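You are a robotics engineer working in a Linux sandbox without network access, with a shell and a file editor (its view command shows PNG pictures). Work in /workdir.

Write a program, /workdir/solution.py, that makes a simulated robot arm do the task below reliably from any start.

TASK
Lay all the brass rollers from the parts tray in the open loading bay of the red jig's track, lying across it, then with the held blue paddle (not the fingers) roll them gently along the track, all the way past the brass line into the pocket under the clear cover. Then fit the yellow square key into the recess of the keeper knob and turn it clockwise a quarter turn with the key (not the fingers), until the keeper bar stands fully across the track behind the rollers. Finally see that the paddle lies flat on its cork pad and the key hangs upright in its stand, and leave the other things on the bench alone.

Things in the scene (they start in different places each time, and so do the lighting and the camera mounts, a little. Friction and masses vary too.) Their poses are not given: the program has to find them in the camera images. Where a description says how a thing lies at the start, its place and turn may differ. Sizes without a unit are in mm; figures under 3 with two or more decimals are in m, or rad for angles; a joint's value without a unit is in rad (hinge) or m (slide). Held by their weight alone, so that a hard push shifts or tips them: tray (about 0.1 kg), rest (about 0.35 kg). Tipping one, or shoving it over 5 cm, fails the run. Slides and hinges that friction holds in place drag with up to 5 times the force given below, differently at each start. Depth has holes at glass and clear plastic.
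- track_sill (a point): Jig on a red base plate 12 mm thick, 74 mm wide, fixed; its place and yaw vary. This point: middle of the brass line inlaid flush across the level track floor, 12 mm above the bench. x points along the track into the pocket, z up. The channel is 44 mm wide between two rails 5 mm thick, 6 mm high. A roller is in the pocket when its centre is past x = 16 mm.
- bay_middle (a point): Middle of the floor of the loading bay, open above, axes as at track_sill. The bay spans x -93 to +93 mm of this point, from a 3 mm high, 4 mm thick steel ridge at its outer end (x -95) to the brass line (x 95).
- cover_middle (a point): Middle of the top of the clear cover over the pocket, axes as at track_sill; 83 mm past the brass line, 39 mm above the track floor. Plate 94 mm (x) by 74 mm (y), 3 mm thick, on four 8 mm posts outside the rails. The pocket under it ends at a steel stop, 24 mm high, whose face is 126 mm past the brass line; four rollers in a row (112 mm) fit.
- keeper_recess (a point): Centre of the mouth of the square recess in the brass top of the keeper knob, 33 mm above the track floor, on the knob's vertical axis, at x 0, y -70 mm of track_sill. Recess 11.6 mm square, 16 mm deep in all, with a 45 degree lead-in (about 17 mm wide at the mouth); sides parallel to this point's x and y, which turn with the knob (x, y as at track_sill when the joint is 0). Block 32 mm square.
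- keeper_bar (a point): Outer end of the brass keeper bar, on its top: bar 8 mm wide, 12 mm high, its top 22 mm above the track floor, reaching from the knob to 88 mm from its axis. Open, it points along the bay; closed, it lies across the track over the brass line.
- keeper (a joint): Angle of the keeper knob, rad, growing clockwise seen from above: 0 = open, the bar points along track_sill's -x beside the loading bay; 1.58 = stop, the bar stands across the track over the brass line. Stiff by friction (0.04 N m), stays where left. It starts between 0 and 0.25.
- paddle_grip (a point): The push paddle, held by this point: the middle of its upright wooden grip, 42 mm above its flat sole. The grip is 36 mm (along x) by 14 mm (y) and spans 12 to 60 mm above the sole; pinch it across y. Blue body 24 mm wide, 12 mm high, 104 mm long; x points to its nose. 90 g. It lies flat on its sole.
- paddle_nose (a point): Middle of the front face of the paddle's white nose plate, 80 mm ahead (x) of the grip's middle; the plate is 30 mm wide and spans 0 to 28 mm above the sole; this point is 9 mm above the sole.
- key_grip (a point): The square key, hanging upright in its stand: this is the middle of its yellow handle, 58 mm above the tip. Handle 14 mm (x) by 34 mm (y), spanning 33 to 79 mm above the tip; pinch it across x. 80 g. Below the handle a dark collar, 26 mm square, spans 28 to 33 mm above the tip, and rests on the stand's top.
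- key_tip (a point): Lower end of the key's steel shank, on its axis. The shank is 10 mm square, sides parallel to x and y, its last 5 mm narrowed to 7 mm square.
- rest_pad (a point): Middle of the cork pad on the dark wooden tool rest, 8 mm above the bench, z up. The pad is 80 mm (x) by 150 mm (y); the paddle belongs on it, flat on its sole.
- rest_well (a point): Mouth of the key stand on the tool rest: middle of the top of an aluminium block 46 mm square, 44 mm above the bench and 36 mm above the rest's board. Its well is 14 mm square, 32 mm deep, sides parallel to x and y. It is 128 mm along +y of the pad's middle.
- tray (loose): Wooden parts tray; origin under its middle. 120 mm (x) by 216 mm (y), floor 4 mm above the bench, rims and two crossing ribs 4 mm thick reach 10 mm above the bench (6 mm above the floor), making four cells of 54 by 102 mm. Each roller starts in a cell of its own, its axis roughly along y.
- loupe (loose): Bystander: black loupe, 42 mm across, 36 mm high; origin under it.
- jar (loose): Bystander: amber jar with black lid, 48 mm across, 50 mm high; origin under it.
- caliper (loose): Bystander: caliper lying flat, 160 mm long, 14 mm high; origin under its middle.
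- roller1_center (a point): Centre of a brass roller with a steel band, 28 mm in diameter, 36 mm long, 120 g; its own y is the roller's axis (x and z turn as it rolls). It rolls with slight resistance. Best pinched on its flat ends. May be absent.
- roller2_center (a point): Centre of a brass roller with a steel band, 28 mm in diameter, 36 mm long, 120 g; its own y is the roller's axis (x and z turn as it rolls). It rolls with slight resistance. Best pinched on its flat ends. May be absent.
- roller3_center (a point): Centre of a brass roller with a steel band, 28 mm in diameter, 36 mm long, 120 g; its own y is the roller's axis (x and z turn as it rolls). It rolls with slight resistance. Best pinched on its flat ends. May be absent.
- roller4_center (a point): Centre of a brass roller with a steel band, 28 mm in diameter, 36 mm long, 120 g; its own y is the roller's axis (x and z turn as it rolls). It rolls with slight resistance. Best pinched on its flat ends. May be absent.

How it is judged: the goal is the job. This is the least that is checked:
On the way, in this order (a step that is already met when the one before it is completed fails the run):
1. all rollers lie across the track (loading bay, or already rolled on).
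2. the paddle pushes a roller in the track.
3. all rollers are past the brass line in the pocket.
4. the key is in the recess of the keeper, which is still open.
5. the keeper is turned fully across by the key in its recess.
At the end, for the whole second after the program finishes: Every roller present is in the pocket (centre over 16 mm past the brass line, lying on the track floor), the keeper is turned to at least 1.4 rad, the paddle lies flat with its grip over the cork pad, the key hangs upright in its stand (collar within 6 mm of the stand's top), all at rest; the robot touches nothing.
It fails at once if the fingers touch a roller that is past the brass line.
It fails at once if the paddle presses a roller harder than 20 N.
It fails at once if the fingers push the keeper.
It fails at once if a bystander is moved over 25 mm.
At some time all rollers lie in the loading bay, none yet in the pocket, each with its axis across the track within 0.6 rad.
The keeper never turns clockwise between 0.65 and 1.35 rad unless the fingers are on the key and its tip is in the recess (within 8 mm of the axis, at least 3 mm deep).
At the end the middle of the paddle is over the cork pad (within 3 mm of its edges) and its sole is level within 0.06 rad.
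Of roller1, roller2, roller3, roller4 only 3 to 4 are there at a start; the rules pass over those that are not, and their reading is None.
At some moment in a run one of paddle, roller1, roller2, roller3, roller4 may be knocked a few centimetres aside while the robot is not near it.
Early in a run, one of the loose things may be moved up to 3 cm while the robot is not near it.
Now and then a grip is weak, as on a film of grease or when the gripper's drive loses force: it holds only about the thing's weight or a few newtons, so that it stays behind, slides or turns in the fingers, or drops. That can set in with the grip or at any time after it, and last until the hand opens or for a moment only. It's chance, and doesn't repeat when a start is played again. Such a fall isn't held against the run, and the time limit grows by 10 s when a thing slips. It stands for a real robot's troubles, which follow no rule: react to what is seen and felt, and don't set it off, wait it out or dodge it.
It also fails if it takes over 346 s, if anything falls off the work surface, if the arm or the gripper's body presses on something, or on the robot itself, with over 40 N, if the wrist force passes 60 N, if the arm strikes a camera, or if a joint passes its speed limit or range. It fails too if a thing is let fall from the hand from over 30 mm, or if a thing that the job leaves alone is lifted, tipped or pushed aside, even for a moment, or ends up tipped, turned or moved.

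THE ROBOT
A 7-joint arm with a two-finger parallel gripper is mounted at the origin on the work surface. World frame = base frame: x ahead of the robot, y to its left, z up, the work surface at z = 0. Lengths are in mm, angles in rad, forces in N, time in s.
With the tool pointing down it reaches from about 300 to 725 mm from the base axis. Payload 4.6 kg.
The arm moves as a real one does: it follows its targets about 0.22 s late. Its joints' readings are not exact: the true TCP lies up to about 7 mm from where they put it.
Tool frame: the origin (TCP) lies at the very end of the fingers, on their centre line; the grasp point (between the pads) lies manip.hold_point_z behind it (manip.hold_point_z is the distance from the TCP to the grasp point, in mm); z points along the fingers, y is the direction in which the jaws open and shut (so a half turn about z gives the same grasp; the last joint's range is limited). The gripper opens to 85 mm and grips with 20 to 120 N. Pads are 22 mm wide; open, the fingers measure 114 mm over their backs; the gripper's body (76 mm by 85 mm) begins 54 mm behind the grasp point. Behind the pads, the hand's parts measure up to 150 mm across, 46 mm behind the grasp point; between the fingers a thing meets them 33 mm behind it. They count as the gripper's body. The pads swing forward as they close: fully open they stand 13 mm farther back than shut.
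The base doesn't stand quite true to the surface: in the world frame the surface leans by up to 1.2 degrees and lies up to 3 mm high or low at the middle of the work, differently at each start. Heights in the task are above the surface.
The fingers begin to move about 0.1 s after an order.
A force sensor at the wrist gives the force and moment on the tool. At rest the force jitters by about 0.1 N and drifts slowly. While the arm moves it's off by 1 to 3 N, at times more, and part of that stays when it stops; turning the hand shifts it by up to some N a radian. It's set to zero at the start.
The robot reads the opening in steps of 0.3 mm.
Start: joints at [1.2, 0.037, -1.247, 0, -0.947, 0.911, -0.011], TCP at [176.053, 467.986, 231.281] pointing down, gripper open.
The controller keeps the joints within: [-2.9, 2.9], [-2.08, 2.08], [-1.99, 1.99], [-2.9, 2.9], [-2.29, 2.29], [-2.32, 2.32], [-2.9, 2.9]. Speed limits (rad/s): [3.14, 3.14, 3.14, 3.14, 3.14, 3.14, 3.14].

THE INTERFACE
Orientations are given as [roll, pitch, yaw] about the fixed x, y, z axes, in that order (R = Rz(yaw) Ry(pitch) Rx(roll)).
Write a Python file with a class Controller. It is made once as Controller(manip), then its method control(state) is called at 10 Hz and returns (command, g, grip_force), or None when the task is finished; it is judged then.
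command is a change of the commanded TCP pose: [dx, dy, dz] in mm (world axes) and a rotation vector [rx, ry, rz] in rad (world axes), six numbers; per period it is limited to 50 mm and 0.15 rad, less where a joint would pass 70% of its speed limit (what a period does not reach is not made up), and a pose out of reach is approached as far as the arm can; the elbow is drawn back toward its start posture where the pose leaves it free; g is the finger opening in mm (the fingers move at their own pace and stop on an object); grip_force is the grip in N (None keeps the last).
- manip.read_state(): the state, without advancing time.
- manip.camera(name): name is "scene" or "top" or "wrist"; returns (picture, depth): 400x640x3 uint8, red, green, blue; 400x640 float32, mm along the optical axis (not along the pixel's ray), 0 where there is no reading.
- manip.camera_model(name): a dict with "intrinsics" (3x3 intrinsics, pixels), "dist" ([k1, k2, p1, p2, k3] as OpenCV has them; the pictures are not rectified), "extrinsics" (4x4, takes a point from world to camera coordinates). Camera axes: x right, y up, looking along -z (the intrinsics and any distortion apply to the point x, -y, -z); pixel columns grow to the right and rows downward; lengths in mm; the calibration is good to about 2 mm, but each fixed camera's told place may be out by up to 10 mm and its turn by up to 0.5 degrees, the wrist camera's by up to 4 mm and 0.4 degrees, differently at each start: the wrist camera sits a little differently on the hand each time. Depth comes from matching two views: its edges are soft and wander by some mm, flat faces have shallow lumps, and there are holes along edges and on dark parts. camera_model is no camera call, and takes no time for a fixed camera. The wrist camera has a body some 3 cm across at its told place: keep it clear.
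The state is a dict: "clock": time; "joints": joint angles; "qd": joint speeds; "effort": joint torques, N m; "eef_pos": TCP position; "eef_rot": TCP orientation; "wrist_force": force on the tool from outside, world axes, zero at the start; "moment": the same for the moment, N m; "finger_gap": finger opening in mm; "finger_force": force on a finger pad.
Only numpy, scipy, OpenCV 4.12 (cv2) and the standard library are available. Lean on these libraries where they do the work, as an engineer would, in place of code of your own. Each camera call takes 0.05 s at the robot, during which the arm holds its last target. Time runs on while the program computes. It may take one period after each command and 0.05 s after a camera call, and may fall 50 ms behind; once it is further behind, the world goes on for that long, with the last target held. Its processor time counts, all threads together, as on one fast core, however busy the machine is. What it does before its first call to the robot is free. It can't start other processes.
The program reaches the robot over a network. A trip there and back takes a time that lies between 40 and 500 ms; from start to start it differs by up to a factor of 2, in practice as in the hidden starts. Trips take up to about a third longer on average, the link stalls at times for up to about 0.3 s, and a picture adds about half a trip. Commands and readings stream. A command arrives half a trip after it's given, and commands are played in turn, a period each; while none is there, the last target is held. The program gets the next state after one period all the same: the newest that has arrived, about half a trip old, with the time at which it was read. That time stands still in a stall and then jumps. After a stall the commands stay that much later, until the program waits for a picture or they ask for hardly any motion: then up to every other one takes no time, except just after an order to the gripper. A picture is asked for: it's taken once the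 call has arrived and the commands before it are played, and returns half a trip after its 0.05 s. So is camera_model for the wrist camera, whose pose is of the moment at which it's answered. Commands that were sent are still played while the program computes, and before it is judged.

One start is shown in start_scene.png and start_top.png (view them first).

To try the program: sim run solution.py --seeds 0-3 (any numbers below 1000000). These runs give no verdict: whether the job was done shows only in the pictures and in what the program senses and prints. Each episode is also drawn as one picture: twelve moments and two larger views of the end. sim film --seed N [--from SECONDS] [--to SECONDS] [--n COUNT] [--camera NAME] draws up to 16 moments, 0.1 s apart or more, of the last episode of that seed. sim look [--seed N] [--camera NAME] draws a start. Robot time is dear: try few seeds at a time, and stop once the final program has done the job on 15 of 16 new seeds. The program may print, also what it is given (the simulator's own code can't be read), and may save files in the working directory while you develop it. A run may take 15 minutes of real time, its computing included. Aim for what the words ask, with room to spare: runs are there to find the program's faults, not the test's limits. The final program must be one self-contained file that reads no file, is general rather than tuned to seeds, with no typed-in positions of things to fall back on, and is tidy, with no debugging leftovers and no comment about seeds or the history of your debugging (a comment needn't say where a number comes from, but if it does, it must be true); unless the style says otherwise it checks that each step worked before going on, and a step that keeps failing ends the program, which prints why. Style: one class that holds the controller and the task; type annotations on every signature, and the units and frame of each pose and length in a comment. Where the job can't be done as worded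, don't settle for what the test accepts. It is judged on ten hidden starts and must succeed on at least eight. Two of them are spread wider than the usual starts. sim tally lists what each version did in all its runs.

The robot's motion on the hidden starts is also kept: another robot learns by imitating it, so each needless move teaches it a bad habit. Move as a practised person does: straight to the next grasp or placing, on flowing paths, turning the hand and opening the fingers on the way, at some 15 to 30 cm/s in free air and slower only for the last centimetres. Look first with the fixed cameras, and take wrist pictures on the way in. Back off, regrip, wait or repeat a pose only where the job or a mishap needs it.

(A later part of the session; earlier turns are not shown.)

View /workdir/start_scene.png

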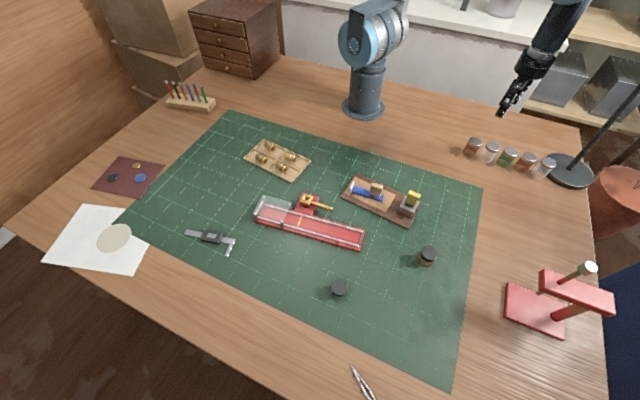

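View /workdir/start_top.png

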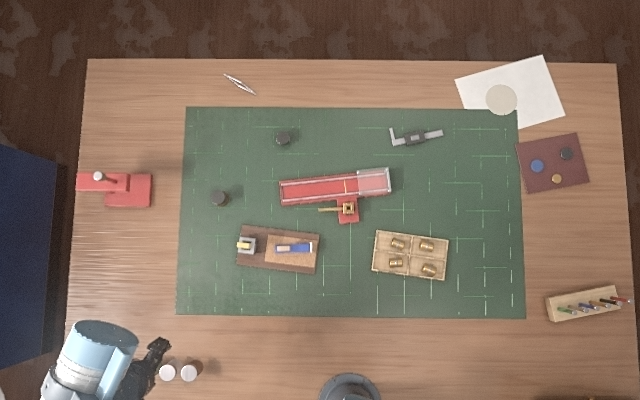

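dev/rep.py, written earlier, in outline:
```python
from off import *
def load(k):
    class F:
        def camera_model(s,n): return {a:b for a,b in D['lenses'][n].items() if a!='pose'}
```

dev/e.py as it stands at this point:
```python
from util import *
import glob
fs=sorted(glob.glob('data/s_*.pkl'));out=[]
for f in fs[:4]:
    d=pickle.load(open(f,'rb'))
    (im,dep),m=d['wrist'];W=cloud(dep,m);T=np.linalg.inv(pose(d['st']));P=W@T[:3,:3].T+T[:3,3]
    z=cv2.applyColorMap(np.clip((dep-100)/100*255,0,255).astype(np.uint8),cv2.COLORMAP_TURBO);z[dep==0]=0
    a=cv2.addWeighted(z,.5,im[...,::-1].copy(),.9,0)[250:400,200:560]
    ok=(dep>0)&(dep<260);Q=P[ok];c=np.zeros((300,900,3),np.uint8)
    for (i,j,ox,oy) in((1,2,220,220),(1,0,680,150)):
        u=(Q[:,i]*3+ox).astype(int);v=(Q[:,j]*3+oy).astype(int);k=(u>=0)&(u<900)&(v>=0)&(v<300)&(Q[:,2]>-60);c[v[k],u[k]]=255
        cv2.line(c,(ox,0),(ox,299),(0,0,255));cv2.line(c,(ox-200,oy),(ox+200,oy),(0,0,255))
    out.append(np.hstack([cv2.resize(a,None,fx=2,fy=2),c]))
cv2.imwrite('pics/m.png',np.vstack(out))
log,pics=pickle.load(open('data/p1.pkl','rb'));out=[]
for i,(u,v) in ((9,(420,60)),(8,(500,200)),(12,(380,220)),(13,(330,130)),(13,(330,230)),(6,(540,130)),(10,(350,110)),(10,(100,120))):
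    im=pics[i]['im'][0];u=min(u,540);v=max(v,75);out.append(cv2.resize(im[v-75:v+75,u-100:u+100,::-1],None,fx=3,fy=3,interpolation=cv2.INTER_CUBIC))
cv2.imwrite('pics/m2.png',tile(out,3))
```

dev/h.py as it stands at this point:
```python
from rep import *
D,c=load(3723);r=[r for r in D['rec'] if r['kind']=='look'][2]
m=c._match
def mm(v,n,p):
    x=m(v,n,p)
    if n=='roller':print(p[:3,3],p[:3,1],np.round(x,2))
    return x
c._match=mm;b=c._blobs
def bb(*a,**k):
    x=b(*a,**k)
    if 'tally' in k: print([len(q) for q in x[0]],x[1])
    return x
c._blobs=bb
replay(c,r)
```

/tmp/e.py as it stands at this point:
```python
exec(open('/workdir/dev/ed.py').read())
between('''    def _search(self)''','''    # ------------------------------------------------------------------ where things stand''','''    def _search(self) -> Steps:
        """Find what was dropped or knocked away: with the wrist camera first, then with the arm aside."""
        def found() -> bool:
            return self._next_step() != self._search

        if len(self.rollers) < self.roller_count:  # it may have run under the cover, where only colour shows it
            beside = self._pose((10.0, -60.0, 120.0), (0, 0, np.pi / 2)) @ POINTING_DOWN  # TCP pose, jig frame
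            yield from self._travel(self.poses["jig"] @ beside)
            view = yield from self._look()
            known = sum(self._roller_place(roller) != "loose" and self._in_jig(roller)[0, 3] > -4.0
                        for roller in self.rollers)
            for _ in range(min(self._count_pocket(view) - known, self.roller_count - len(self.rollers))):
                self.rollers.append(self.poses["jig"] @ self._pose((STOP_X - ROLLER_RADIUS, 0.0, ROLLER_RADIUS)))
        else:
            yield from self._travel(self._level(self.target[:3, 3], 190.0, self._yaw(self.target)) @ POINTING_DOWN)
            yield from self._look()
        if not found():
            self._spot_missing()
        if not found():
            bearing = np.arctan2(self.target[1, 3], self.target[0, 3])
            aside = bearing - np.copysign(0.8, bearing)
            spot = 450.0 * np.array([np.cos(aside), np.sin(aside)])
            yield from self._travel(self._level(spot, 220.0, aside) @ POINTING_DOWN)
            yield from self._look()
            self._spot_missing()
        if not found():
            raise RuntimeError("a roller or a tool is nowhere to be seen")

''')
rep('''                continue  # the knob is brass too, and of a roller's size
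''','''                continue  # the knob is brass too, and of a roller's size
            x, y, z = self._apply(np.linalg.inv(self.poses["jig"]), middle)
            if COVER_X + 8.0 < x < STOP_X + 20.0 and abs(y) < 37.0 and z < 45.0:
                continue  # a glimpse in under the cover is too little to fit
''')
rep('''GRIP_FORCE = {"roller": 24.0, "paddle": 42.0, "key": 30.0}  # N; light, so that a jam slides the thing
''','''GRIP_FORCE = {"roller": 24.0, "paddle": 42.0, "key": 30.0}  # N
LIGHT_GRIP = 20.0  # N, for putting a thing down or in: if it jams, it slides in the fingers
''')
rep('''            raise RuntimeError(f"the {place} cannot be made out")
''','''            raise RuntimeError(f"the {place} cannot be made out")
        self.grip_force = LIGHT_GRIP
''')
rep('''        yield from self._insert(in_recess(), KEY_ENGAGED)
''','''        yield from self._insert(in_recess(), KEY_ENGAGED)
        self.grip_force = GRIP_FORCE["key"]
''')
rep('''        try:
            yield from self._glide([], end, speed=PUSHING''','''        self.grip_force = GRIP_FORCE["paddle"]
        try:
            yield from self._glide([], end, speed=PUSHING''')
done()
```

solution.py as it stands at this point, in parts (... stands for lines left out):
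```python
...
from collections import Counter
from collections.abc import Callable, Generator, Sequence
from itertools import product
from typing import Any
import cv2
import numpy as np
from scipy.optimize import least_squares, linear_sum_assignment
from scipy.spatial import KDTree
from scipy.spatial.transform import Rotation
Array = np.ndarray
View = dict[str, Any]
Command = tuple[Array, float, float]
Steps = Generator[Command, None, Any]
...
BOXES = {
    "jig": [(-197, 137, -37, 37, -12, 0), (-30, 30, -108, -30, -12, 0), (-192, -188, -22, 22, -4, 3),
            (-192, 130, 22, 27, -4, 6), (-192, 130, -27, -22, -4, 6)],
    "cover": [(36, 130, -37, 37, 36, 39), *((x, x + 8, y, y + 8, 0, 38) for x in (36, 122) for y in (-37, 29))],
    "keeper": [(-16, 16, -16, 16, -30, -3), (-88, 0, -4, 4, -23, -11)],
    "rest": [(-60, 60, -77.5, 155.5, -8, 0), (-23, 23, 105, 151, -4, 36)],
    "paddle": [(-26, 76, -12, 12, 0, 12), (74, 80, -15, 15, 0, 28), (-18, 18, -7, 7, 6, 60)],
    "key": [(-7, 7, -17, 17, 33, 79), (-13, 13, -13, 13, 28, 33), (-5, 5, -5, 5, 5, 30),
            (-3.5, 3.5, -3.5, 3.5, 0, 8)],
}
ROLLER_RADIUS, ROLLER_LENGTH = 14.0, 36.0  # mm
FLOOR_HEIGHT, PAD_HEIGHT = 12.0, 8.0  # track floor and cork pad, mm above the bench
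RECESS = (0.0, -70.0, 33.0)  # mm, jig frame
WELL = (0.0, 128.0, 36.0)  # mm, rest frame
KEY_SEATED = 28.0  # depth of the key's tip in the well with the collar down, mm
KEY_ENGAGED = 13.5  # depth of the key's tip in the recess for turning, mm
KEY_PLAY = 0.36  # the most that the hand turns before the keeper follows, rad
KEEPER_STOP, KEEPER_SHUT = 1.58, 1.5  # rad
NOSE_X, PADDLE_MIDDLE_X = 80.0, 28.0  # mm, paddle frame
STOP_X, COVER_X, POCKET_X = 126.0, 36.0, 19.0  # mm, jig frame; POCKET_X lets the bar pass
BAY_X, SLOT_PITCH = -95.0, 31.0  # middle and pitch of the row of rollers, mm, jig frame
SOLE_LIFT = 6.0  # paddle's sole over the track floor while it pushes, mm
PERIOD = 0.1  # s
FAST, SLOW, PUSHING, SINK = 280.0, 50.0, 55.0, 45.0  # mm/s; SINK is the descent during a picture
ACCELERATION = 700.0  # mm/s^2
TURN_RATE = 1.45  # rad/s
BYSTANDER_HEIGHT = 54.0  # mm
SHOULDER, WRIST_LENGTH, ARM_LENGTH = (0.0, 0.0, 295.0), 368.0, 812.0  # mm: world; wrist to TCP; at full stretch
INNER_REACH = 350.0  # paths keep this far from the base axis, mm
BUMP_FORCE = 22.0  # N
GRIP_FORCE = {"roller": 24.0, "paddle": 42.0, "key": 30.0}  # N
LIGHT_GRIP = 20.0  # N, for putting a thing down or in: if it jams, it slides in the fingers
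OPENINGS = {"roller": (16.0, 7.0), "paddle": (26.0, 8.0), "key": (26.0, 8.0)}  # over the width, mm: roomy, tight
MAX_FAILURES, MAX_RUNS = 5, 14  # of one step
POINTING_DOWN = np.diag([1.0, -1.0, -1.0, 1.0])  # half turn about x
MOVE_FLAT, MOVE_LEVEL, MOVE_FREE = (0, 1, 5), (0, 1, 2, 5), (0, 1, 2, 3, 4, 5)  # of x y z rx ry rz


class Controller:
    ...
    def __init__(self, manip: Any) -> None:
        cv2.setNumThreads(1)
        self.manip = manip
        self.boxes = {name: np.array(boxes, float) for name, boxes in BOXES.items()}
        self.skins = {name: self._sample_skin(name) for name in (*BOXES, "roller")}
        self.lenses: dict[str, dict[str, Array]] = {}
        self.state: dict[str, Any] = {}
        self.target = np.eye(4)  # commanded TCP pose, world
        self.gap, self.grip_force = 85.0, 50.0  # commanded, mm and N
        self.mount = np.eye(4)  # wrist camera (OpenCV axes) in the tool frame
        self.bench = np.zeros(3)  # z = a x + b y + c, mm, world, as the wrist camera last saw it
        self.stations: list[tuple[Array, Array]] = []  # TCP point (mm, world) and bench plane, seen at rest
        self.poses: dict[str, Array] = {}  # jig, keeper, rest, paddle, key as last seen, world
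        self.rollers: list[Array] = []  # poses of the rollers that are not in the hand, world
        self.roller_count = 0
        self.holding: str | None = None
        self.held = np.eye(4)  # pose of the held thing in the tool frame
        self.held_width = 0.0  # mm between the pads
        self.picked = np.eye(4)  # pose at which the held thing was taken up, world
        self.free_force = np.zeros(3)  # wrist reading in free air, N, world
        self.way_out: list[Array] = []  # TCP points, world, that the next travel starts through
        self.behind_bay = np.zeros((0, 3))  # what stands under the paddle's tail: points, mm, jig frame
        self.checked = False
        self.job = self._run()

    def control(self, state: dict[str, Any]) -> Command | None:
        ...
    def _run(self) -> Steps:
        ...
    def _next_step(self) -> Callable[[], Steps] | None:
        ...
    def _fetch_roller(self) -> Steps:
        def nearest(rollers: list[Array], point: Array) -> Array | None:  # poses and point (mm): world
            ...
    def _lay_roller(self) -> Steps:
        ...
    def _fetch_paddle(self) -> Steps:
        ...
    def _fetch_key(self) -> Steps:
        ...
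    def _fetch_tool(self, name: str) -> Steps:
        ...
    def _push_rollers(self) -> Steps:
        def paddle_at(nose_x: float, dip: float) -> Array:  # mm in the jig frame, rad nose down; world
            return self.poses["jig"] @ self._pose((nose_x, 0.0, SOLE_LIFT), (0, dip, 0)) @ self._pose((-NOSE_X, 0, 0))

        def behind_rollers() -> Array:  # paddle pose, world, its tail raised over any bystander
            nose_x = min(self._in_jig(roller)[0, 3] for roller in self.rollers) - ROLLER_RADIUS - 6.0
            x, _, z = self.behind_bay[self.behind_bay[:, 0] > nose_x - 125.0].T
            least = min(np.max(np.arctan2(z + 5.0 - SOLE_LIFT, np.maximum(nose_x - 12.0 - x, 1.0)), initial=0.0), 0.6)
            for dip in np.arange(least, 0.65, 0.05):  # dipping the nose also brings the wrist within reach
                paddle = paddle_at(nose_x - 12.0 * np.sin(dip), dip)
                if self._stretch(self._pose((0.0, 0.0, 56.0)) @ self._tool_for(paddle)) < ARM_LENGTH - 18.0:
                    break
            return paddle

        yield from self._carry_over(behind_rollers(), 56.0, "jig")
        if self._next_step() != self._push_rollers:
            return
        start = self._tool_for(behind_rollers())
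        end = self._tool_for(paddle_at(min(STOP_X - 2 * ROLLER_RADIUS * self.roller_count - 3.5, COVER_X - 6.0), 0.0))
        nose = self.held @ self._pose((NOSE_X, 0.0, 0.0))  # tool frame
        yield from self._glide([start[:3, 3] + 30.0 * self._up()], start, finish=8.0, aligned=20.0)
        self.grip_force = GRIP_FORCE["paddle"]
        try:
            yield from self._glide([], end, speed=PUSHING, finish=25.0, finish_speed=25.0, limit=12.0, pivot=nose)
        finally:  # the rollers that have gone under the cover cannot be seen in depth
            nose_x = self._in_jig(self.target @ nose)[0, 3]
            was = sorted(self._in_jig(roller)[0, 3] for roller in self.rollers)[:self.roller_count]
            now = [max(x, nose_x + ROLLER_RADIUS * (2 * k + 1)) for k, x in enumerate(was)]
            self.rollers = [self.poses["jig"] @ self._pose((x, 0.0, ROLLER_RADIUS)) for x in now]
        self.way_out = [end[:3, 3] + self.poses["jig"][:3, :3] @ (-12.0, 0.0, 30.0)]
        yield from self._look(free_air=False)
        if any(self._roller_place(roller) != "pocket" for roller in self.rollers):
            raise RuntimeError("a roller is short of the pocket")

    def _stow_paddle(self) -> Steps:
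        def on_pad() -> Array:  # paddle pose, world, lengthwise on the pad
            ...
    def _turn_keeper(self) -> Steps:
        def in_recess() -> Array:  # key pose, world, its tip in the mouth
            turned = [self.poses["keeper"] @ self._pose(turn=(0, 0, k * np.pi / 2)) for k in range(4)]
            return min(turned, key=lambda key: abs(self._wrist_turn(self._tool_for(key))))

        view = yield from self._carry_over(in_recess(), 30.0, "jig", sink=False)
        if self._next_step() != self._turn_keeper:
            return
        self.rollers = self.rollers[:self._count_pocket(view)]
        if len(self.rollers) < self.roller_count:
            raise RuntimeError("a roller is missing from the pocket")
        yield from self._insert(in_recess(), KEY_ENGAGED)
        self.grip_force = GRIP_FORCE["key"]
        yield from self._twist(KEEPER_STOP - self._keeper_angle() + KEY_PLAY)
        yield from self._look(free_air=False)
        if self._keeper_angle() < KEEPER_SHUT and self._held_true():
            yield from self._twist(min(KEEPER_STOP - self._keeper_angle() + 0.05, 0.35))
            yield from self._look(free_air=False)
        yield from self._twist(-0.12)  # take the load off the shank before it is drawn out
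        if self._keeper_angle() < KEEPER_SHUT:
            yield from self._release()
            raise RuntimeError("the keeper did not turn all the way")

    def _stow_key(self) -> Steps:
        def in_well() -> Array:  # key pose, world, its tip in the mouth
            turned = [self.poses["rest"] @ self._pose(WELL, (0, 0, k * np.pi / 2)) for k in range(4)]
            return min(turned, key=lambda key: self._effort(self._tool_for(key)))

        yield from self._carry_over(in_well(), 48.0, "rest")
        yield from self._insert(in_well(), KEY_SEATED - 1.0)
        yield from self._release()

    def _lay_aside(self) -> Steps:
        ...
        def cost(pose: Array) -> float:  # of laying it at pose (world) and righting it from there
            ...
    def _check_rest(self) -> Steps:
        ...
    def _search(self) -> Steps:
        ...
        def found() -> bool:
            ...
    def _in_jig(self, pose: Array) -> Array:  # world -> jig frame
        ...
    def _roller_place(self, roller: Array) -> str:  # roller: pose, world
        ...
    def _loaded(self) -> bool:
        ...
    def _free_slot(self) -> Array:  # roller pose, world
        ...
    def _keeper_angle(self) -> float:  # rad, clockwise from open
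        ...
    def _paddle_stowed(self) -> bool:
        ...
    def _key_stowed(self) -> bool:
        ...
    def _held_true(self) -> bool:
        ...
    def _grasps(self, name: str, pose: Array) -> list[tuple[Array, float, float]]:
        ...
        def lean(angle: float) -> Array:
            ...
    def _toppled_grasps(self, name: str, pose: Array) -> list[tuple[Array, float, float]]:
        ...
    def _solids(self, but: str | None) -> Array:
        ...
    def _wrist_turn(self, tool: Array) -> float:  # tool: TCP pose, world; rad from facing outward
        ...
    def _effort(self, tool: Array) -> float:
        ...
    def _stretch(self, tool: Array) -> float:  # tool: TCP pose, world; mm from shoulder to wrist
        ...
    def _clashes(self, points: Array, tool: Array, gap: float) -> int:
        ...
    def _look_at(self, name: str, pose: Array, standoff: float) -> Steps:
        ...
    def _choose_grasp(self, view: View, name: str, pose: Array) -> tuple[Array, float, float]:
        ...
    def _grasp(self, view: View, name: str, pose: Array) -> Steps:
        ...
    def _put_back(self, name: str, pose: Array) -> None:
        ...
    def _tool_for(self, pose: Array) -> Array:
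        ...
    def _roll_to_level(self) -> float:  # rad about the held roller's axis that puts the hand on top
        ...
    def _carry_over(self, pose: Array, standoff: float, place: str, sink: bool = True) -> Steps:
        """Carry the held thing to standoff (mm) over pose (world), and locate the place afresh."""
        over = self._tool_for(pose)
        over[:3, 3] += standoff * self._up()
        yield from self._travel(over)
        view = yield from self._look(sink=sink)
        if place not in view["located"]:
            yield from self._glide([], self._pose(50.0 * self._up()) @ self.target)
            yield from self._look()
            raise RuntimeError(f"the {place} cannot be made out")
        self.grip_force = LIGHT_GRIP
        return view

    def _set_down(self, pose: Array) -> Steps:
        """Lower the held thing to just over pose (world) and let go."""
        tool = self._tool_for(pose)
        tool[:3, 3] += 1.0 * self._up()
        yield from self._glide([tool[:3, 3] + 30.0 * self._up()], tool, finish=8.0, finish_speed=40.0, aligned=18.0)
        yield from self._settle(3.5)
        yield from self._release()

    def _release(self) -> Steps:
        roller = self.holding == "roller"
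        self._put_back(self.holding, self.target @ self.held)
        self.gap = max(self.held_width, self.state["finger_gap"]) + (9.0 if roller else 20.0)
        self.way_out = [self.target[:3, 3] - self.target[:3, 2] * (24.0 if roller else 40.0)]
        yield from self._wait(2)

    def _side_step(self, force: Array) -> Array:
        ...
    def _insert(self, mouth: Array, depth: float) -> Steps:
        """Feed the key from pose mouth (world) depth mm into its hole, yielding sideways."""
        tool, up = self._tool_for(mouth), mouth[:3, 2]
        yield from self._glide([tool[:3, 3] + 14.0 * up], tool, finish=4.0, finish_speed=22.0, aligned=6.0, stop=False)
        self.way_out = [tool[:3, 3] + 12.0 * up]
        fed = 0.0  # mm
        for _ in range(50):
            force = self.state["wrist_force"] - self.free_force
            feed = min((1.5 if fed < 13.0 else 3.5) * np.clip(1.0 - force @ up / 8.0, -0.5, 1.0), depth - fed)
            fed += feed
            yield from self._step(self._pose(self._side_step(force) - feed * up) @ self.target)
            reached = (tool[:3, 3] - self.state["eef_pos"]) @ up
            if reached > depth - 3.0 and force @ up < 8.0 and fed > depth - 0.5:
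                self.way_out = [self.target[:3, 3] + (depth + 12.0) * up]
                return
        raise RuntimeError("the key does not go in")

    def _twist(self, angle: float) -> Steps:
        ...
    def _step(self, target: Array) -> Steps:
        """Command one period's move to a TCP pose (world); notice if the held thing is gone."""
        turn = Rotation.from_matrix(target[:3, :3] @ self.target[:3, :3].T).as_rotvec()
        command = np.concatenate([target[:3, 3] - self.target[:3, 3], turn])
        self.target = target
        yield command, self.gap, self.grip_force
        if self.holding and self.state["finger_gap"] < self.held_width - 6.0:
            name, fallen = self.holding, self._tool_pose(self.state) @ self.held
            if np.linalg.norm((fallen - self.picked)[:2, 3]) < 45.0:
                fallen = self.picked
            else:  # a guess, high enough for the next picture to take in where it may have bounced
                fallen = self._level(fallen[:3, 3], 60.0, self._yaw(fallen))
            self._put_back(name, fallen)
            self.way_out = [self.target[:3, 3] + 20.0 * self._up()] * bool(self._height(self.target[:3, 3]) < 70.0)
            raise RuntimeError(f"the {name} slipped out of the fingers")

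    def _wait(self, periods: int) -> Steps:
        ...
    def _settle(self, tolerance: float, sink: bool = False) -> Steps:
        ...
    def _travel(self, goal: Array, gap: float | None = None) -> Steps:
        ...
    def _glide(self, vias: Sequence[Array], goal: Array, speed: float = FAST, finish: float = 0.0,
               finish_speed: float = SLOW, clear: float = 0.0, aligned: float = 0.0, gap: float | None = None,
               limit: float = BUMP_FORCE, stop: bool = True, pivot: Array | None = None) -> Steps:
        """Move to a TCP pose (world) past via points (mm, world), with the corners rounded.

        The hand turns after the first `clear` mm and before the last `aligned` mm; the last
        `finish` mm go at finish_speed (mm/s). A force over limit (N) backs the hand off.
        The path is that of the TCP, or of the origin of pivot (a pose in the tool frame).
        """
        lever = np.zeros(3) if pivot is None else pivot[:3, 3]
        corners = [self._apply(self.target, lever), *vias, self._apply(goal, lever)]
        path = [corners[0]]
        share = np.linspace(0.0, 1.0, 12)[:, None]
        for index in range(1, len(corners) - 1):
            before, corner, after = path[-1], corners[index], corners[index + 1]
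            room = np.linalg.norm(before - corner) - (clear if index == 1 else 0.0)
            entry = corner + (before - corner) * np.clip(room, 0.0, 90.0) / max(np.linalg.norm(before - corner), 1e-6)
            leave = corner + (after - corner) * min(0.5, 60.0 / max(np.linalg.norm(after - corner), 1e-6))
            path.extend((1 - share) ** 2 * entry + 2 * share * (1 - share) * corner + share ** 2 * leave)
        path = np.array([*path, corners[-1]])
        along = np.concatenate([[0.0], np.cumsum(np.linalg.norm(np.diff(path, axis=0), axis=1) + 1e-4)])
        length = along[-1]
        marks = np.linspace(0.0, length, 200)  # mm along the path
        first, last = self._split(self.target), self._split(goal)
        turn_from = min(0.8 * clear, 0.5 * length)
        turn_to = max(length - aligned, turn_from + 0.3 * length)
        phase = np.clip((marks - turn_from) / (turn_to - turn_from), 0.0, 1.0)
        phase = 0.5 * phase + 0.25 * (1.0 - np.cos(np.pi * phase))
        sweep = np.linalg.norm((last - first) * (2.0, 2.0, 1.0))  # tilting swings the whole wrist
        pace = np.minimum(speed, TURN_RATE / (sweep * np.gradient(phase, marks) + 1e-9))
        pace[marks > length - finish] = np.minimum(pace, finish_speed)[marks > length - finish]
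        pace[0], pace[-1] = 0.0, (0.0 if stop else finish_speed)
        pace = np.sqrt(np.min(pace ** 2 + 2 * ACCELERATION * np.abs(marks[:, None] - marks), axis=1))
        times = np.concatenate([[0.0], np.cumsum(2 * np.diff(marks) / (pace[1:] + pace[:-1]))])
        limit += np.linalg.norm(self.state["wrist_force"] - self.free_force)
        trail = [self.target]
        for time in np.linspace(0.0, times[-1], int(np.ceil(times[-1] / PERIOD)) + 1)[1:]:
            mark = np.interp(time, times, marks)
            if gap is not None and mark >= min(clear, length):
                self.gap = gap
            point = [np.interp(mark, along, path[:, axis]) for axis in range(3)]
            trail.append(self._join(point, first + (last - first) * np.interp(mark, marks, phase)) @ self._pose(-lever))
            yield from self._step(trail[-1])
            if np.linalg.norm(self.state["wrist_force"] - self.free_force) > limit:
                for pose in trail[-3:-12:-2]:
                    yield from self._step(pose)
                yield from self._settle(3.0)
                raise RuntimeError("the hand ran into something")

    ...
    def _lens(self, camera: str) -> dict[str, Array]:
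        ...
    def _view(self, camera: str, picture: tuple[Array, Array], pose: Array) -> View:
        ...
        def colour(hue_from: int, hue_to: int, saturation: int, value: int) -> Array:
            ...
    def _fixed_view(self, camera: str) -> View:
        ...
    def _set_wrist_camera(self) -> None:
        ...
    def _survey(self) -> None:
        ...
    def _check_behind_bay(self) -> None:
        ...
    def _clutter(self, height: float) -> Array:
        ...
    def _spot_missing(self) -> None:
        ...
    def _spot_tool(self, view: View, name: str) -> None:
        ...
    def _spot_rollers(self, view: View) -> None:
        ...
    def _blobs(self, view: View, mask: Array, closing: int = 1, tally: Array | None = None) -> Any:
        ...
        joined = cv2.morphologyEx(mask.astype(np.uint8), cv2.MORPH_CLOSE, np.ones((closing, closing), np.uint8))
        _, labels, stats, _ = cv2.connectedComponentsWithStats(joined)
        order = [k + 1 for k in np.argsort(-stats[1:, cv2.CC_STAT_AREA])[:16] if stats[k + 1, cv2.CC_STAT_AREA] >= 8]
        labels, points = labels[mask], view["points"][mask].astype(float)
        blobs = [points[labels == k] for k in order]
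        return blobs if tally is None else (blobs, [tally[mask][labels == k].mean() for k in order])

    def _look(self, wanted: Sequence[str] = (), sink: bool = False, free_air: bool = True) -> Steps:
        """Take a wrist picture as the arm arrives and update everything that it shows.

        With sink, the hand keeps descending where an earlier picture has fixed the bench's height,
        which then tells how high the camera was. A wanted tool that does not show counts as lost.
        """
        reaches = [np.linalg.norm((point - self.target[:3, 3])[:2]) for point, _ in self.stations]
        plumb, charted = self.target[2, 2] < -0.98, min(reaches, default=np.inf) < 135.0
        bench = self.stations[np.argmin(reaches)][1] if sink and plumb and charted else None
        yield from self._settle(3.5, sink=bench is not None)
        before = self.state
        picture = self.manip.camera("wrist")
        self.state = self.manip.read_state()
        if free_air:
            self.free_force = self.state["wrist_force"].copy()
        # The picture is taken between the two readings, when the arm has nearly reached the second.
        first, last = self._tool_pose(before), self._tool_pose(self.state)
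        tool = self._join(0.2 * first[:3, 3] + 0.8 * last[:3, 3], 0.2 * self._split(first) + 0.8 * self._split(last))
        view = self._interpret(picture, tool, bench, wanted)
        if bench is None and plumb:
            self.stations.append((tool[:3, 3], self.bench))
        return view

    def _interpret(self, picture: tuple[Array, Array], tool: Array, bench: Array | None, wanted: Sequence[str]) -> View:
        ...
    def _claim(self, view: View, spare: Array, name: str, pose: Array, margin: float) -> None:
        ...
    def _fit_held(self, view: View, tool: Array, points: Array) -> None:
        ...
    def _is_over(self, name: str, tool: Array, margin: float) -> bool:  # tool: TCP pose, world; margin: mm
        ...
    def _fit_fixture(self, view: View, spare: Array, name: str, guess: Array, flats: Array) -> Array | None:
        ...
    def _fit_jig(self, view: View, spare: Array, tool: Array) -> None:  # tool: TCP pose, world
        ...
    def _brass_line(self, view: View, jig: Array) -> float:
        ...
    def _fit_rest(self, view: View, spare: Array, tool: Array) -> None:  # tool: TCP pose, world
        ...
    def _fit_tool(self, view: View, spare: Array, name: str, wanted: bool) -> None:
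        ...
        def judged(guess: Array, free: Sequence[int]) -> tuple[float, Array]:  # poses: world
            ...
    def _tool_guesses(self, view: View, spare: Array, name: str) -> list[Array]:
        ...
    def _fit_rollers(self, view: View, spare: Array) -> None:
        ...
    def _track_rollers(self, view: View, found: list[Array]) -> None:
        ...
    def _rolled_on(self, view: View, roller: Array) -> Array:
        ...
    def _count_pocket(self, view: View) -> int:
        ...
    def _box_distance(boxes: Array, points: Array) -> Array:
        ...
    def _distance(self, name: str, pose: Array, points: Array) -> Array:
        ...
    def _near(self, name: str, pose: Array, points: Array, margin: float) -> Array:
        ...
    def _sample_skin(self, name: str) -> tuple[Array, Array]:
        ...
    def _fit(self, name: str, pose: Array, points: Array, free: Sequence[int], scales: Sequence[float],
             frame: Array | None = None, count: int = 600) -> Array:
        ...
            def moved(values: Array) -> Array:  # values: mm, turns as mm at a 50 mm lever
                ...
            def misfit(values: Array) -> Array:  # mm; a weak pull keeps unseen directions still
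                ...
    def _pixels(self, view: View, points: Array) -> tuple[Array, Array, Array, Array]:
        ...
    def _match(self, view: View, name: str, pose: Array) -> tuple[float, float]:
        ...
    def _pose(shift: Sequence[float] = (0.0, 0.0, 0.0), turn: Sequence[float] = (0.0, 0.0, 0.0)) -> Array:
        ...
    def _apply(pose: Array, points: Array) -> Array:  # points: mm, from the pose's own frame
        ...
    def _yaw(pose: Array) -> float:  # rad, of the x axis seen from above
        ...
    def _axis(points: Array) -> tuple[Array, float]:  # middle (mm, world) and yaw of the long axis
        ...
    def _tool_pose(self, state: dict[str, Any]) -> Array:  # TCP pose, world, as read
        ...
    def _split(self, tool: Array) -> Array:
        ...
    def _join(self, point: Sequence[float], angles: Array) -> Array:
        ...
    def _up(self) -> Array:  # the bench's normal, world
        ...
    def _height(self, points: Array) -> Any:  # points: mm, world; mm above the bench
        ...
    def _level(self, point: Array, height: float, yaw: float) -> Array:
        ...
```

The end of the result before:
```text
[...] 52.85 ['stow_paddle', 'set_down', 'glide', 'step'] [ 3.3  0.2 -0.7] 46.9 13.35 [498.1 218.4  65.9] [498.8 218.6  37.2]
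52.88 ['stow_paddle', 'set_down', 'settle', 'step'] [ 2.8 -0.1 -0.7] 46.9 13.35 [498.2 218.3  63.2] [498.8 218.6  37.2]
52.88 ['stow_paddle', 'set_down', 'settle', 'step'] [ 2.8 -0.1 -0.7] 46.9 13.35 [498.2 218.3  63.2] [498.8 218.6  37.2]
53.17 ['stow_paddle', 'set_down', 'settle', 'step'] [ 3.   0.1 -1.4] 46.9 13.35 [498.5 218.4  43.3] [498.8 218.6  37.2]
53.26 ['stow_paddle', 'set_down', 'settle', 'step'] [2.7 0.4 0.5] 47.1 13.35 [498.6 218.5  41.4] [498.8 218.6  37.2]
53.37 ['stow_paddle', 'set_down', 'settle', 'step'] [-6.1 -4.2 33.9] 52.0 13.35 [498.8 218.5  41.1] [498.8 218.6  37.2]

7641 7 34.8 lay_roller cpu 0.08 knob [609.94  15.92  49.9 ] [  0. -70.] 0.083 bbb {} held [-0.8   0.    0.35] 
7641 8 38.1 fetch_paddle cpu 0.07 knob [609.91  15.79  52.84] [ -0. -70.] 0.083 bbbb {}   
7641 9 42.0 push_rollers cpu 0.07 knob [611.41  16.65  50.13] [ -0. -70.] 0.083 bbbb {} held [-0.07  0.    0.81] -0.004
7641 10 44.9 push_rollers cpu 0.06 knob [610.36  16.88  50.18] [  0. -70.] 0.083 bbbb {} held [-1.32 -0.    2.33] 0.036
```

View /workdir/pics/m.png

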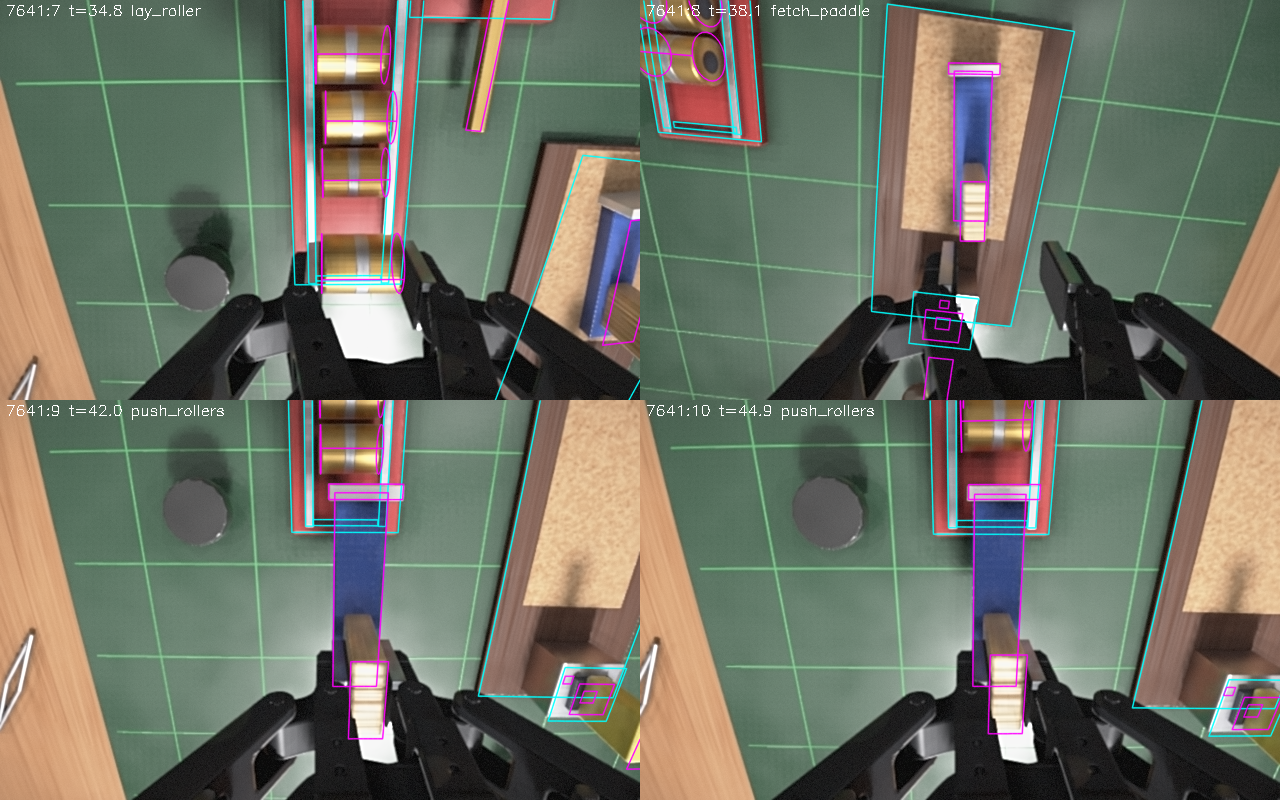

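```bash
cd /workdir && cat > dev/press.py <<'EOF'

GRIP_FORCE={"roller":20.,"paddle":20.,"key":20.}
_Base=Controller
class Controller(_Base):
    def _press(s,tool):
        tool=tool.copy();tool[:3,3]+=1.*s._up()
        yield from s._glide([tool[:3,3]+30*s._up()],tool,finish=10.,finish_speed=25.,aligned=25.)
        yield from s._wait(5)
        out=[]
        for k in range(32):
            yield from s._step(s._pose(-0.3*s._up())@s.target)
            f=(s.state['wrist_force']-s.free_force)[2];out.append((round(f),round(s.state['finger_force'])))
            if f>42: break
        print(s.holding,'press',out)
        h=s.held.copy()
        yield from s._glide([],s._pose(50*s._up())@s.target,limit=60.)
        yield from s._look()
        print(' slid',(s.held-h)[:3,3].round(1),round(s.held[2,0]-h[2,0],3))
    def _run(s):
        s.target=s._tool_pose(s.state);s._survey()
        yield from s._fetch_roller()
        yield from s._carry_over(s._free_slot(),58.,'jig')
        yield from s._press(s._tool_for(s._free_slot()))
        yield from s._set_down(s._free_slot())
        v=yield from s._look_at('paddle',s.poses['paddle'],70.)
        yield from s._grasp(v,'paddle',s.poses['paddle'])
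        p=s.picked
        h=s.held.copy()
        for y in (150.,0.):
            yield from s._travel(s._pose((0,y,70.))@s._tool_for(p))
            yield from s._look()
            print('paddle held',(s.held-h)[:3,3].round(1),round(s.held[2,0],3),s.state['finger_force'])
        yield from s._press(s._tool_for(p))
        yield from s._set_down(p)
        v=yield from s._look_at('key',s.poses['key'],70.)
        yield from s._grasp(v,'key',s.poses['key'])
        t=s.target.copy();out=[]
        for k in range(32):
            yield from s._step(s._pose(-0.3*s._up())@s.target)
            f=(s.state['wrist_force']-s.free_force)[2];out.append((round(f),round(s.state['finger_force'])))
            if f>42: break
        print('key',out)
        yield from s._glide([],t,limit=60.)
        yield from s._release()
EOF
cat solution.py dev/press.py > dev/t2.py; sim run dev/t2.py --seeds 24
```

```text
seed 24: ran (36.61 s, 0.37 s of it while the program computed)
  peaks (forces smoothed over 0.04 s; joint_speed as a share of its limit): {'wrist_N': 55.36, 'joint_speed': 0.51}
  printed:
    roller press [(0, 22), (0, 22), (0, 22), (0, 22), (0, 22), (0, 22), (0, 22), (0, 22), (0, 22), (4, 23), (8, 23), (13, 24), (16, 24), (19, 25), (22, 25), (26, 25), (29, 26), (32, 26), (35, 26), (37, 27), (41, 27), (43, 27)]
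     slid [-0.  0. -0.] 0.0
    paddle held [14.9 -0.  -4.9] -0.358 28.235441744327545
    paddle held [14.7  0.  -4.8] -0.353 25.666565895080566
    paddle press [(14, 28), (15, 28), (17, 28), (20, 28), (24, 29), (28, 30), (32, 30), (36, 31), (41, 31), (44, 32)]
     slid [ 0.1 -0.  -0. ] -0.0
    key [(5, 27), (6, 27), (7, 27), (9, 28), (13, 28), (16, 29), (20, 29), (25, 30), (29, 30), (33, 31), (35, 31), (40, 32), (43, 32)]
seed 24 drawn, picture: /workdir/pics/film_51_24.png
1 run
```

```bash
cd /workdir/dev && cat > g.py <<'EOF'
from rep import *
import glob,itertools
for d in sorted(glob.glob('/workdir/data/r_*')):
    k=d.split('_')[-1];D,c=load(k)
    for h,g in itertools.groupby(D['log'],key=lambda r:r[4]):
        g=list(g)
        if not h: continue
        f=np.array([r[0]['finger_force'] for r in g])[2:-1]
        if len(f) and f.min()<0.75*np.percentile(f,80): print(k,h,round(g[0][0]['clock'],1),f.round().astype(int).tolist())
    for r in D['rec']:
        if r['kind']=='look' and r['pre']['holding']:
            dd=r['post']['held']-r['pre']['held']
            if np.linalg.norm(dd[:3,3])>2.5: print('   ',k,round(r['t'],1),r['step'][1],dd[:3,3].round(1),np.abs(dd[:3,:3]).max().round(2))
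EOF
python3 g.py
```

```text
3861 roller 4.9 [26, 26, 25, 25, 25, 25, 25, 25, 25, 25, 0, 0, 0, 0]
3861 roller 20.1 [26, 25, 25, 25, 25, 25, 25, 25, 25, 25, 25, 25, 25, 25, 25, 25, 0, 0]
3861 paddle 37.5 [36, 36, 35, 35, 35, 35, 35, 35, 35, 35, 0, 0, 0]
3861 key 83.2 [34, 34, 33, 33, 33, 33, 33, 33, 33, 33, 33, 0, 0, 0]
    3861 22.5 lay_roller [-1.6 -0.  46.3] 0.0
    3861 31.2 lay_roller [ 2.   0.  -1.5] 0.0
    3861 57.8 stow_paddle [-3.3  0.   1.2] 0.01
4800 roller 6.5 [27, 27, 27, 25, 25, 25, 25, 25, 25, 25, 25, 25, 25, 25, 25, 25, 25, 25, 25, 25, 25, 25, 13, 32, 32, 32, 32, 32, 32, 32, 32, 32, 32, 32, 32, 32]
4800 paddle 33.2 [43, 43, 42, 41, 41, 41, 41, 41, 41, 41, 41, 41, 41, 41, 41, 41, 41, 41, 41, 41, 41, 41, 41, 41, 41, 41, 41, 41, 41, 41, 41, 41, 41, 41, 41, 41, 41, 41, 41, 41, 0, 0, 0, 0, 42, 42, 42, 42, 42, 42, 42, 42, 42, 42, 42, 42, 43, 43, 43, 43, 43, 43, 43, 43, 43, 43, 43, 43, 43, 43, 43, 43, 43, 43, 43, 43, 43, 43, 42, 42, 42, 42, 42, 42, 42, 42, 42, 42, 42, 42, 42, 42, 42, 42, 42, 42, 42, 42, 42, 42, 42, 42, 42, 42, 42]
4800 key 49.7 [34, 34, 34, 33, 33, 33, 33, 33, 33, 33, 33, 33, 33, 33, 33, 33, 33, 33, 33, 33, 33, 33, 33, 33, 33, 33, 33, 33, 33, 33, 33, 33, 33, 33, 33, 33, 33, 33, 33, 33, 33, 33, 33, 33, 33, 33, 33, 33, 33, 33, 33, 34, 34, 34, 34, 34, 34, 34, 34, 34, 34, 34, 34, 34, 34, 34, 34, 34, 34, 34, 33, 33, 33, 33, 33, 33, 33, 0, 0]
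    4800 9.7 lay_roller [-0.5  0.   3.7] 0.0
    4800 41.8 push_rollers [-15.    0.    3.2] 0.03
5614 roller 5.5 [27, 27, 27, 26, 26, 26, 26, 26, 26, 26, 6, 0, 0]
5614 roller 19.1 [27, 26, 11, 11, 32, 32, 32, 32, 32, 32, 32, 32, 32, 32, 32, 32, 0]
5614 paddle 36.4 [35, 35, 32, 32, 32, 32, 32, 32, 32, 32, 32, 3, 0, 0]
5614 key 83.0 [35, 35, 35, 33, 33, 33, 33, 33, 33, 33, 1, 0, 0]
    5614 13.4 lay_roller [-2.5 -0.   0.2] 0.0
    5614 47.2 lay_aside [0.5 0.  4.8] 0.05
    5614 58.9 stow_paddle [-1.4 -0.  -3.6] 0.08
5787 key 58.3 [31, 31, 31, 30, 30, 30, 30, 30, 30, 30, 30, 30, 30, 30, 30, 30, 30, 30, 30, 30, 30, 30, 30, 30, 30, 30, 30, 30, 30, 30, 30, 30, 30, 30, 30, 30, 30, 30, 30, 30, 30, 30, 62, 62, 62, 62, 63, 63, 63, 63, 63, 63, 63, 63, 63, 63, 63, 63, 63, 63, 63, 63, 63, 63, 63, 63, 63, 63, 63, 63, 61, 61, 63, 63, 63, 63, 63, 63, 63, 63, 63, 63, 63, 63, 63, 63, 63, 63, 63, 63, 63, 63, 63, 63, 63, 63, 63, 63, 63, 63, 63, 63, 63, 63, 63, 63, 63, 63]
6419 key 82.4 [13, 3, 3, 2, 2]
    6419 7.2 lay_roller [-1.   0.   9.8] 0.0
    6419 14.8 lay_roller [-7.8  0.   5.2] 0.0
    6419 31.6 push_rollers [-27.9   0.   -1.9] 0.53
    6419 43.0 push_rollers [-12.2   0.    7.5] 0.12
    6419 57.5 turn_keeper [-0.5 -0.  19.9] 0.0
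    6419 67.8 turn_keeper [-23.9  -0.    0.3] 0.3
6565 paddle 29.9 [33, 11, 11, 38, 38, 38, 38, 38, 38, 38, 38, 38, 38, 38, 38, 38, 38, 38, 38, 38, 38, 38, 38, 38, 38, 38, 38, 38, 38, 38, 38, 38, 38, 38, 38, 38, 38, 38, 38, 38, 38, 38, 38, 38, 38, 38, 38, 38, 38, 38, 38, 38, 38, 38, 38, 38, 38, 38, 38, 38, 38, 38, 38, 38, 38, 38, 38, 38, 38, 38, 38, 38, 38, 38, 38, 38, 38, 38, 38, 38, 38, 38, 38, 38, 38, 38, 38, 38, 38, 38, 38, 38, 38, 38, 38, 38, 38, 38, 38, 38, 38, 38, 38, 38, 38, 38, 38, 38, 38]
    6565 33.5 push_rollers [-2.3 -0.   2.1] 0.04
7101 paddle 29.7 [34, 16, 14, 38, 38, 38, 38, 38, 38, 38, 38, 38, 38, 38, 38, 38, 38, 38, 38, 38, 38, 38, 38, 38, 38, 38, 38, 38, 38, 38, 38, 38, 38, 38, 38, 38, 38, 38, 38, 38, 38, 38, 38, 38, 38, 38, 38, 38, 38, 38, 38, 38, 38, 38, 38, 38, 38, 38, 38, 38, 38, 38, 38, 38, 38, 38, 38, 38, 38, 38, 38, 38, 38, 38, 38, 38, 38, 38, 38, 38, 38, 38, 38, 38, 38, 38, 38, 38, 38, 38, 38, 38, 38, 38, 38, 38, 38, 38, 38, 38, 38, 38, 38, 38, 38, 38]
    7101 32.9 push_rollers [-1.6  0.   1.9] 0.05
7641 paddle 39.7 [42, 41, 41, 41, 41, 41, 41, 41, 41, 41, 41, 41, 41, 41, 41, 41, 41, 41, 41, 41, 41, 41, 41, 25, 25, 25, 25, 47, 47, 49, 50, 50, 50, 49, 49, 49, 49, 49, 49, 49, 49, 48, 47, 47, 47, 47, 47, 47, 47, 47, 47, 47, 47, 47, 47, 47, 47, 47, 47, 47, 47, 47, 47, 47, 47, 47, 47, 47, 47, 47, 47, 47, 47, 47, 47, 47, 47, 47, 47, 47, 47, 47, 47, 47, 47, 47, 47, 47, 47, 47, 47, 47, 47, 47, 47, 47, 47, 47, 47, 47, 47, 47, 47, 47, 47, 47, 47, 47, 47, 47, 47, 47, 47, 47, 47, 47, 47, 47, 47, 47]
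    7641 17.1 lay_roller [ 1.1  0.  -2.5] 0.0
    7641 44.9 push_rollers [-1.3 -0.   2.3] 0.04
7668 key 60.8 [32, 32, 31, 31, 31, 31, 31, 31, 31, 31, 31, 31, 31, 31, 31, 31, 31, 31, 31, 31, 31, 31, 31, 31, 31, 31, 31, 31, 31, 31, 31, 31, 31, 31, 31, 31, 31, 31, 31, 31, 31, 31, 31, 31, 31, 62, 62, 62, 62, 63, 63, 63, 63, 63, 63, 63, 63, 63, 63, 63, 63, 63, 63, 63, 63, 63, 63, 63, 63, 63, 62, 62, 62, 61, 62, 63, 63, 63, 63, 63, 63, 63, 63, 63, 63, 63, 63, 63, 63, 63, 63, 63, 63, 63, 63, 63, 63, 63, 63, 63, 63, 63, 63, 63, 63, 63, 63, 63, 63, 63, 63, 63, 63]
    8014 45.5 push_rollers [23.8  0.  12.7] 0.39
    8014 49.1 stow_paddle [-3.   0.   2.7] 0.07
    8014 58.2 push_rollers [ 1.8 -0.   2.6] 0.03
    8014 74.8 turn_keeper [10.4  0.   7.9] 0.15
8228 key 56.3 [16, 13, 13, 13, 13, 13, 13, 13, 13, 13, 13, 13, 13, 13, 13, 13, 13, 13, 13, 13, 13, 13, 13, 13, 13, 13, 13, 13, 13, 13, 13, 13, 13, 13, 13, 13, 13, 13, 13, 13, 13, 13, 13, 13, 13, 13, 13, 13, 14, 14, 14, 14, 14, 14, 14, 14, 14, 14, 14, 14, 14, 14, 14, 14, 14, 14, 13, 13, 13, 10, 10, 13, 36, 37, 37, 37, 37, 37, 37, 37, 37, 37, 37, 37, 37, 37, 37, 37, 37, 37, 37, 37, 37, 37, 37, 37, 37, 37, 37, 37, 37, 37, 37, 37, 37, 37, 37, 37, 37]
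    8228 49.3 push_rollers [-2.7  0.   0.9] 0.06
    8228 66.7 stow_key [-1.6 -0.   2.4] 0.03
```

```bash
cd /workdir && cat > /tmp/e.py <<'EOF'
exec(open('/workdir/dev/ed.py').read())
rep('''GRIP_FORCE = {"roller": 24.0, "paddle": 42.0, "key": 30.0}  # N
LIGHT_GRIP = 20.0  # N, for putting a thing down or in: if it jams, it slides in the fingers
''','''GRIP_FORCE = {"roller": 24.0, "paddle": 50.0, "key": 30.0}  # N; the paddle's nose would pivot a light grip
LET_GO = 3.0  # things are released this far short of their seat, mm: the arm is stiff
''')
rep('''        self.grip_force = LIGHT_GRIP
''','')
rep('''        self.grip_force = GRIP_FORCE["key"]
''','')
rep('''        self.grip_force = GRIP_FORCE["paddle"]
''','')
rep("KEY_SEATED - 1.0)","KEY_SEATED - LET_GO)")
rep('''        tool[:3, 3] += 1.0 * self._up()
''','''        tool[:3, 3] += LET_GO * self._up()
''')
rep('''        self._put_back(self.holding, self.target @ self.held)
''','''        self._put_back(self.holding, self._pose(-LET_GO * self._up()) @ self.target @ self.held)
''')
rep('''        self.picked = np.eye(4)''','''        self.faltered = False  # the grip has given way since the last wrist picture
        self.picked = np.eye(4)''')
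rep('''        self.target = target
        yield command, self.gap, self.grip_force
''','''        self.target, pinch = target, self.state["finger_force"]
        yield command, self.gap, self.grip_force
        self.faltered |= bool(self.holding) and abs(self.state["finger_force"] - pinch) > 5.0
''')
rep('''notice if the held thing is gone."""''','''notice if the held thing shifts or is gone."""''')
rep('''            if np.linalg.norm(self.state["wrist_force"] - self.free_force) > limit:
                for pose''','''            bumped = np.linalg.norm(self.state["wrist_force"] - self.free_force) > limit
            if bumped or (finish and self.faltered):
                for pose''')
rep('''raise RuntimeError("the hand ran into something")''','''raise RuntimeError("the hand ran into something" if bumped else "the grip faltered")''')
rep('''`finish` mm go at finish_speed (mm/s). A force over limit (N) backs the hand off.
        The path is''','''`finish` mm go at finish_speed (mm/s). A force over limit (N) backs the hand off, and so
        does a faltering grip on a move with a finish. The path is''')
rep('''does a faltering grip on a move with a finish. The path is that of the TCP, or of the origin of pivot (a pose in the tool frame).''','''does a faltering grip on a move with a finish. The path is that of the TCP, or of the
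        origin of pivot (a pose in the tool frame).''')
rep('''                self.way_out = [self.target[:3, 3] + (depth + 12.0) * up]
                return
''','''                self.way_out = [self.target[:3, 3] + (depth + 12.0) * up]
                return
            if self.faltered:
                raise RuntimeError("the grip faltered")
''')
rep('''        before = self.state
''','''        before, self.faltered = self.state, False
''')
done()
EOF
python3 /tmp/e.py; grep -n "def _release" -A 10 solution.py; grep -n "def _look(" -A 25 solution.py; cd dev; cat > h.py <<'EOF'
from rep import *
import glob
for d in sorted(glob.glob('/workdir/data/r_*')):
    k=d.split('_')[-1];D,c=load(k);L=D['log'];o=[]
    for a,b in zip(L,L[1:]):
        if a[4] and a[3] and (set(a[3])&{'set_down','insert'} or (a[3][1]=='push_rollers' and a[3][2]=='glide')):
            x=abs(b[0]['finger_force']-a[0]['finger_force'])
            if x>2: o.append((round(b[0]['clock'],1),round(x,1),a[3][1:3]))
    print(k,o)
EOF
python3 h.py
```

```text
541:    def _release(self) -> Steps:
542-        roller = self.holding == "roller"
543-        self._put_back(self.holding, self._pose(-LET_GO * self._up()) @ self.target @ self.held)
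544-        self.gap = max(self.held_width, self.state["finger_gap"]) + (9.0 if roller else 20.0)
545-        self.way_out = [self.target[:3, 3] - self.target[:3, 2] * (24.0 if roller else 40.0)]
546-        yield from self._wait(2)
547-
548-    def _side_step(self, force: Array) -> Array:
549-        """Move (mm, world) that gives way to the level part of a force (N, world)."""
550-        side = force - self._up() * (force @ self._up())
551-        size = np.linalg.norm(side)
874:    def _look(self, wanted: Sequence[str] = (), sink: bool = False, free_air: bool = True) -> Steps:
875-        """Take a wrist picture as the arm arrives and update everything that it shows.
876-
877-        With sink, the hand keeps descending where an earlier picture has fixed the bench's height,
878-        which then tells how high the camera was. A wanted tool that does not show counts as lost.
879-        """
880-        reaches = [np.linalg.norm((point - self.target[:3, 3])[:2]) for point, _ in self.stations]
881-        plumb, charted = self.target[2, 2] < -0.98, min(reaches, default=np.inf) < 135.0
882-        bench = self.stations[np.argmin(reaches)][1] if sink and plumb and charted else None
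883-        yield from self._settle(3.5, sink=bench is not None)
884-        before, self.faltered = self.state, False
885-        picture = self.manip.camera("wrist")
886-        self.state = self.manip.read_state()
887-        if free_air:
888-            self.free_force = self.state["wrist_force"].copy()
889-        # The picture is taken between the two readings, when the arm has nearly reached the second.
890-        first, last = self._tool_pose(before), self._tool_pose(self.state)
891-        tool = self._join(0.2 * first[:3, 3] + 0.8 * last[:3, 3], 0.2 * self._split(first) + 0.8 * self._split(last))
892-        view = self._interpret(picture, tool, bench, wanted)
893-        if bench is None and plumb:
894-            self.stations.append((tool[:3, 3], self.bench))
895-        return view
896-
897-    def _interpret(self, picture: tuple[Array, Array], tool: Array, bench: Array | None, wanted: Sequence[str]) -> View:
898-        """Update the poses from a wrist picture with the TCP at pose tool (world) over a bench plane."""
899-        view = self._view("wrist", picture, tool @ self.mount)
3861 []
4639 []
4717 []
4800 [(38.0, 40.9, ['push_rollers', 'glide']), (38.3, 42.0, ['push_rollers', 'glide'])]
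5614 []
5787 []
6419 []
6565 []
7074 []
7101 []
7641 [(9.5, 5.1, ['lay_roller', 'set_down']), (42.6, 15.8, ['push_rollers', 'glide']), (43.0, 21.6, ['push_rollers', 'glide']), (43.2, 2.4, ['push_rollers', 'glide']), (53.4, 4.8, ['stow_paddle', 'set_down'])]
7668 []
7688 []
8014 []
8228 []
```

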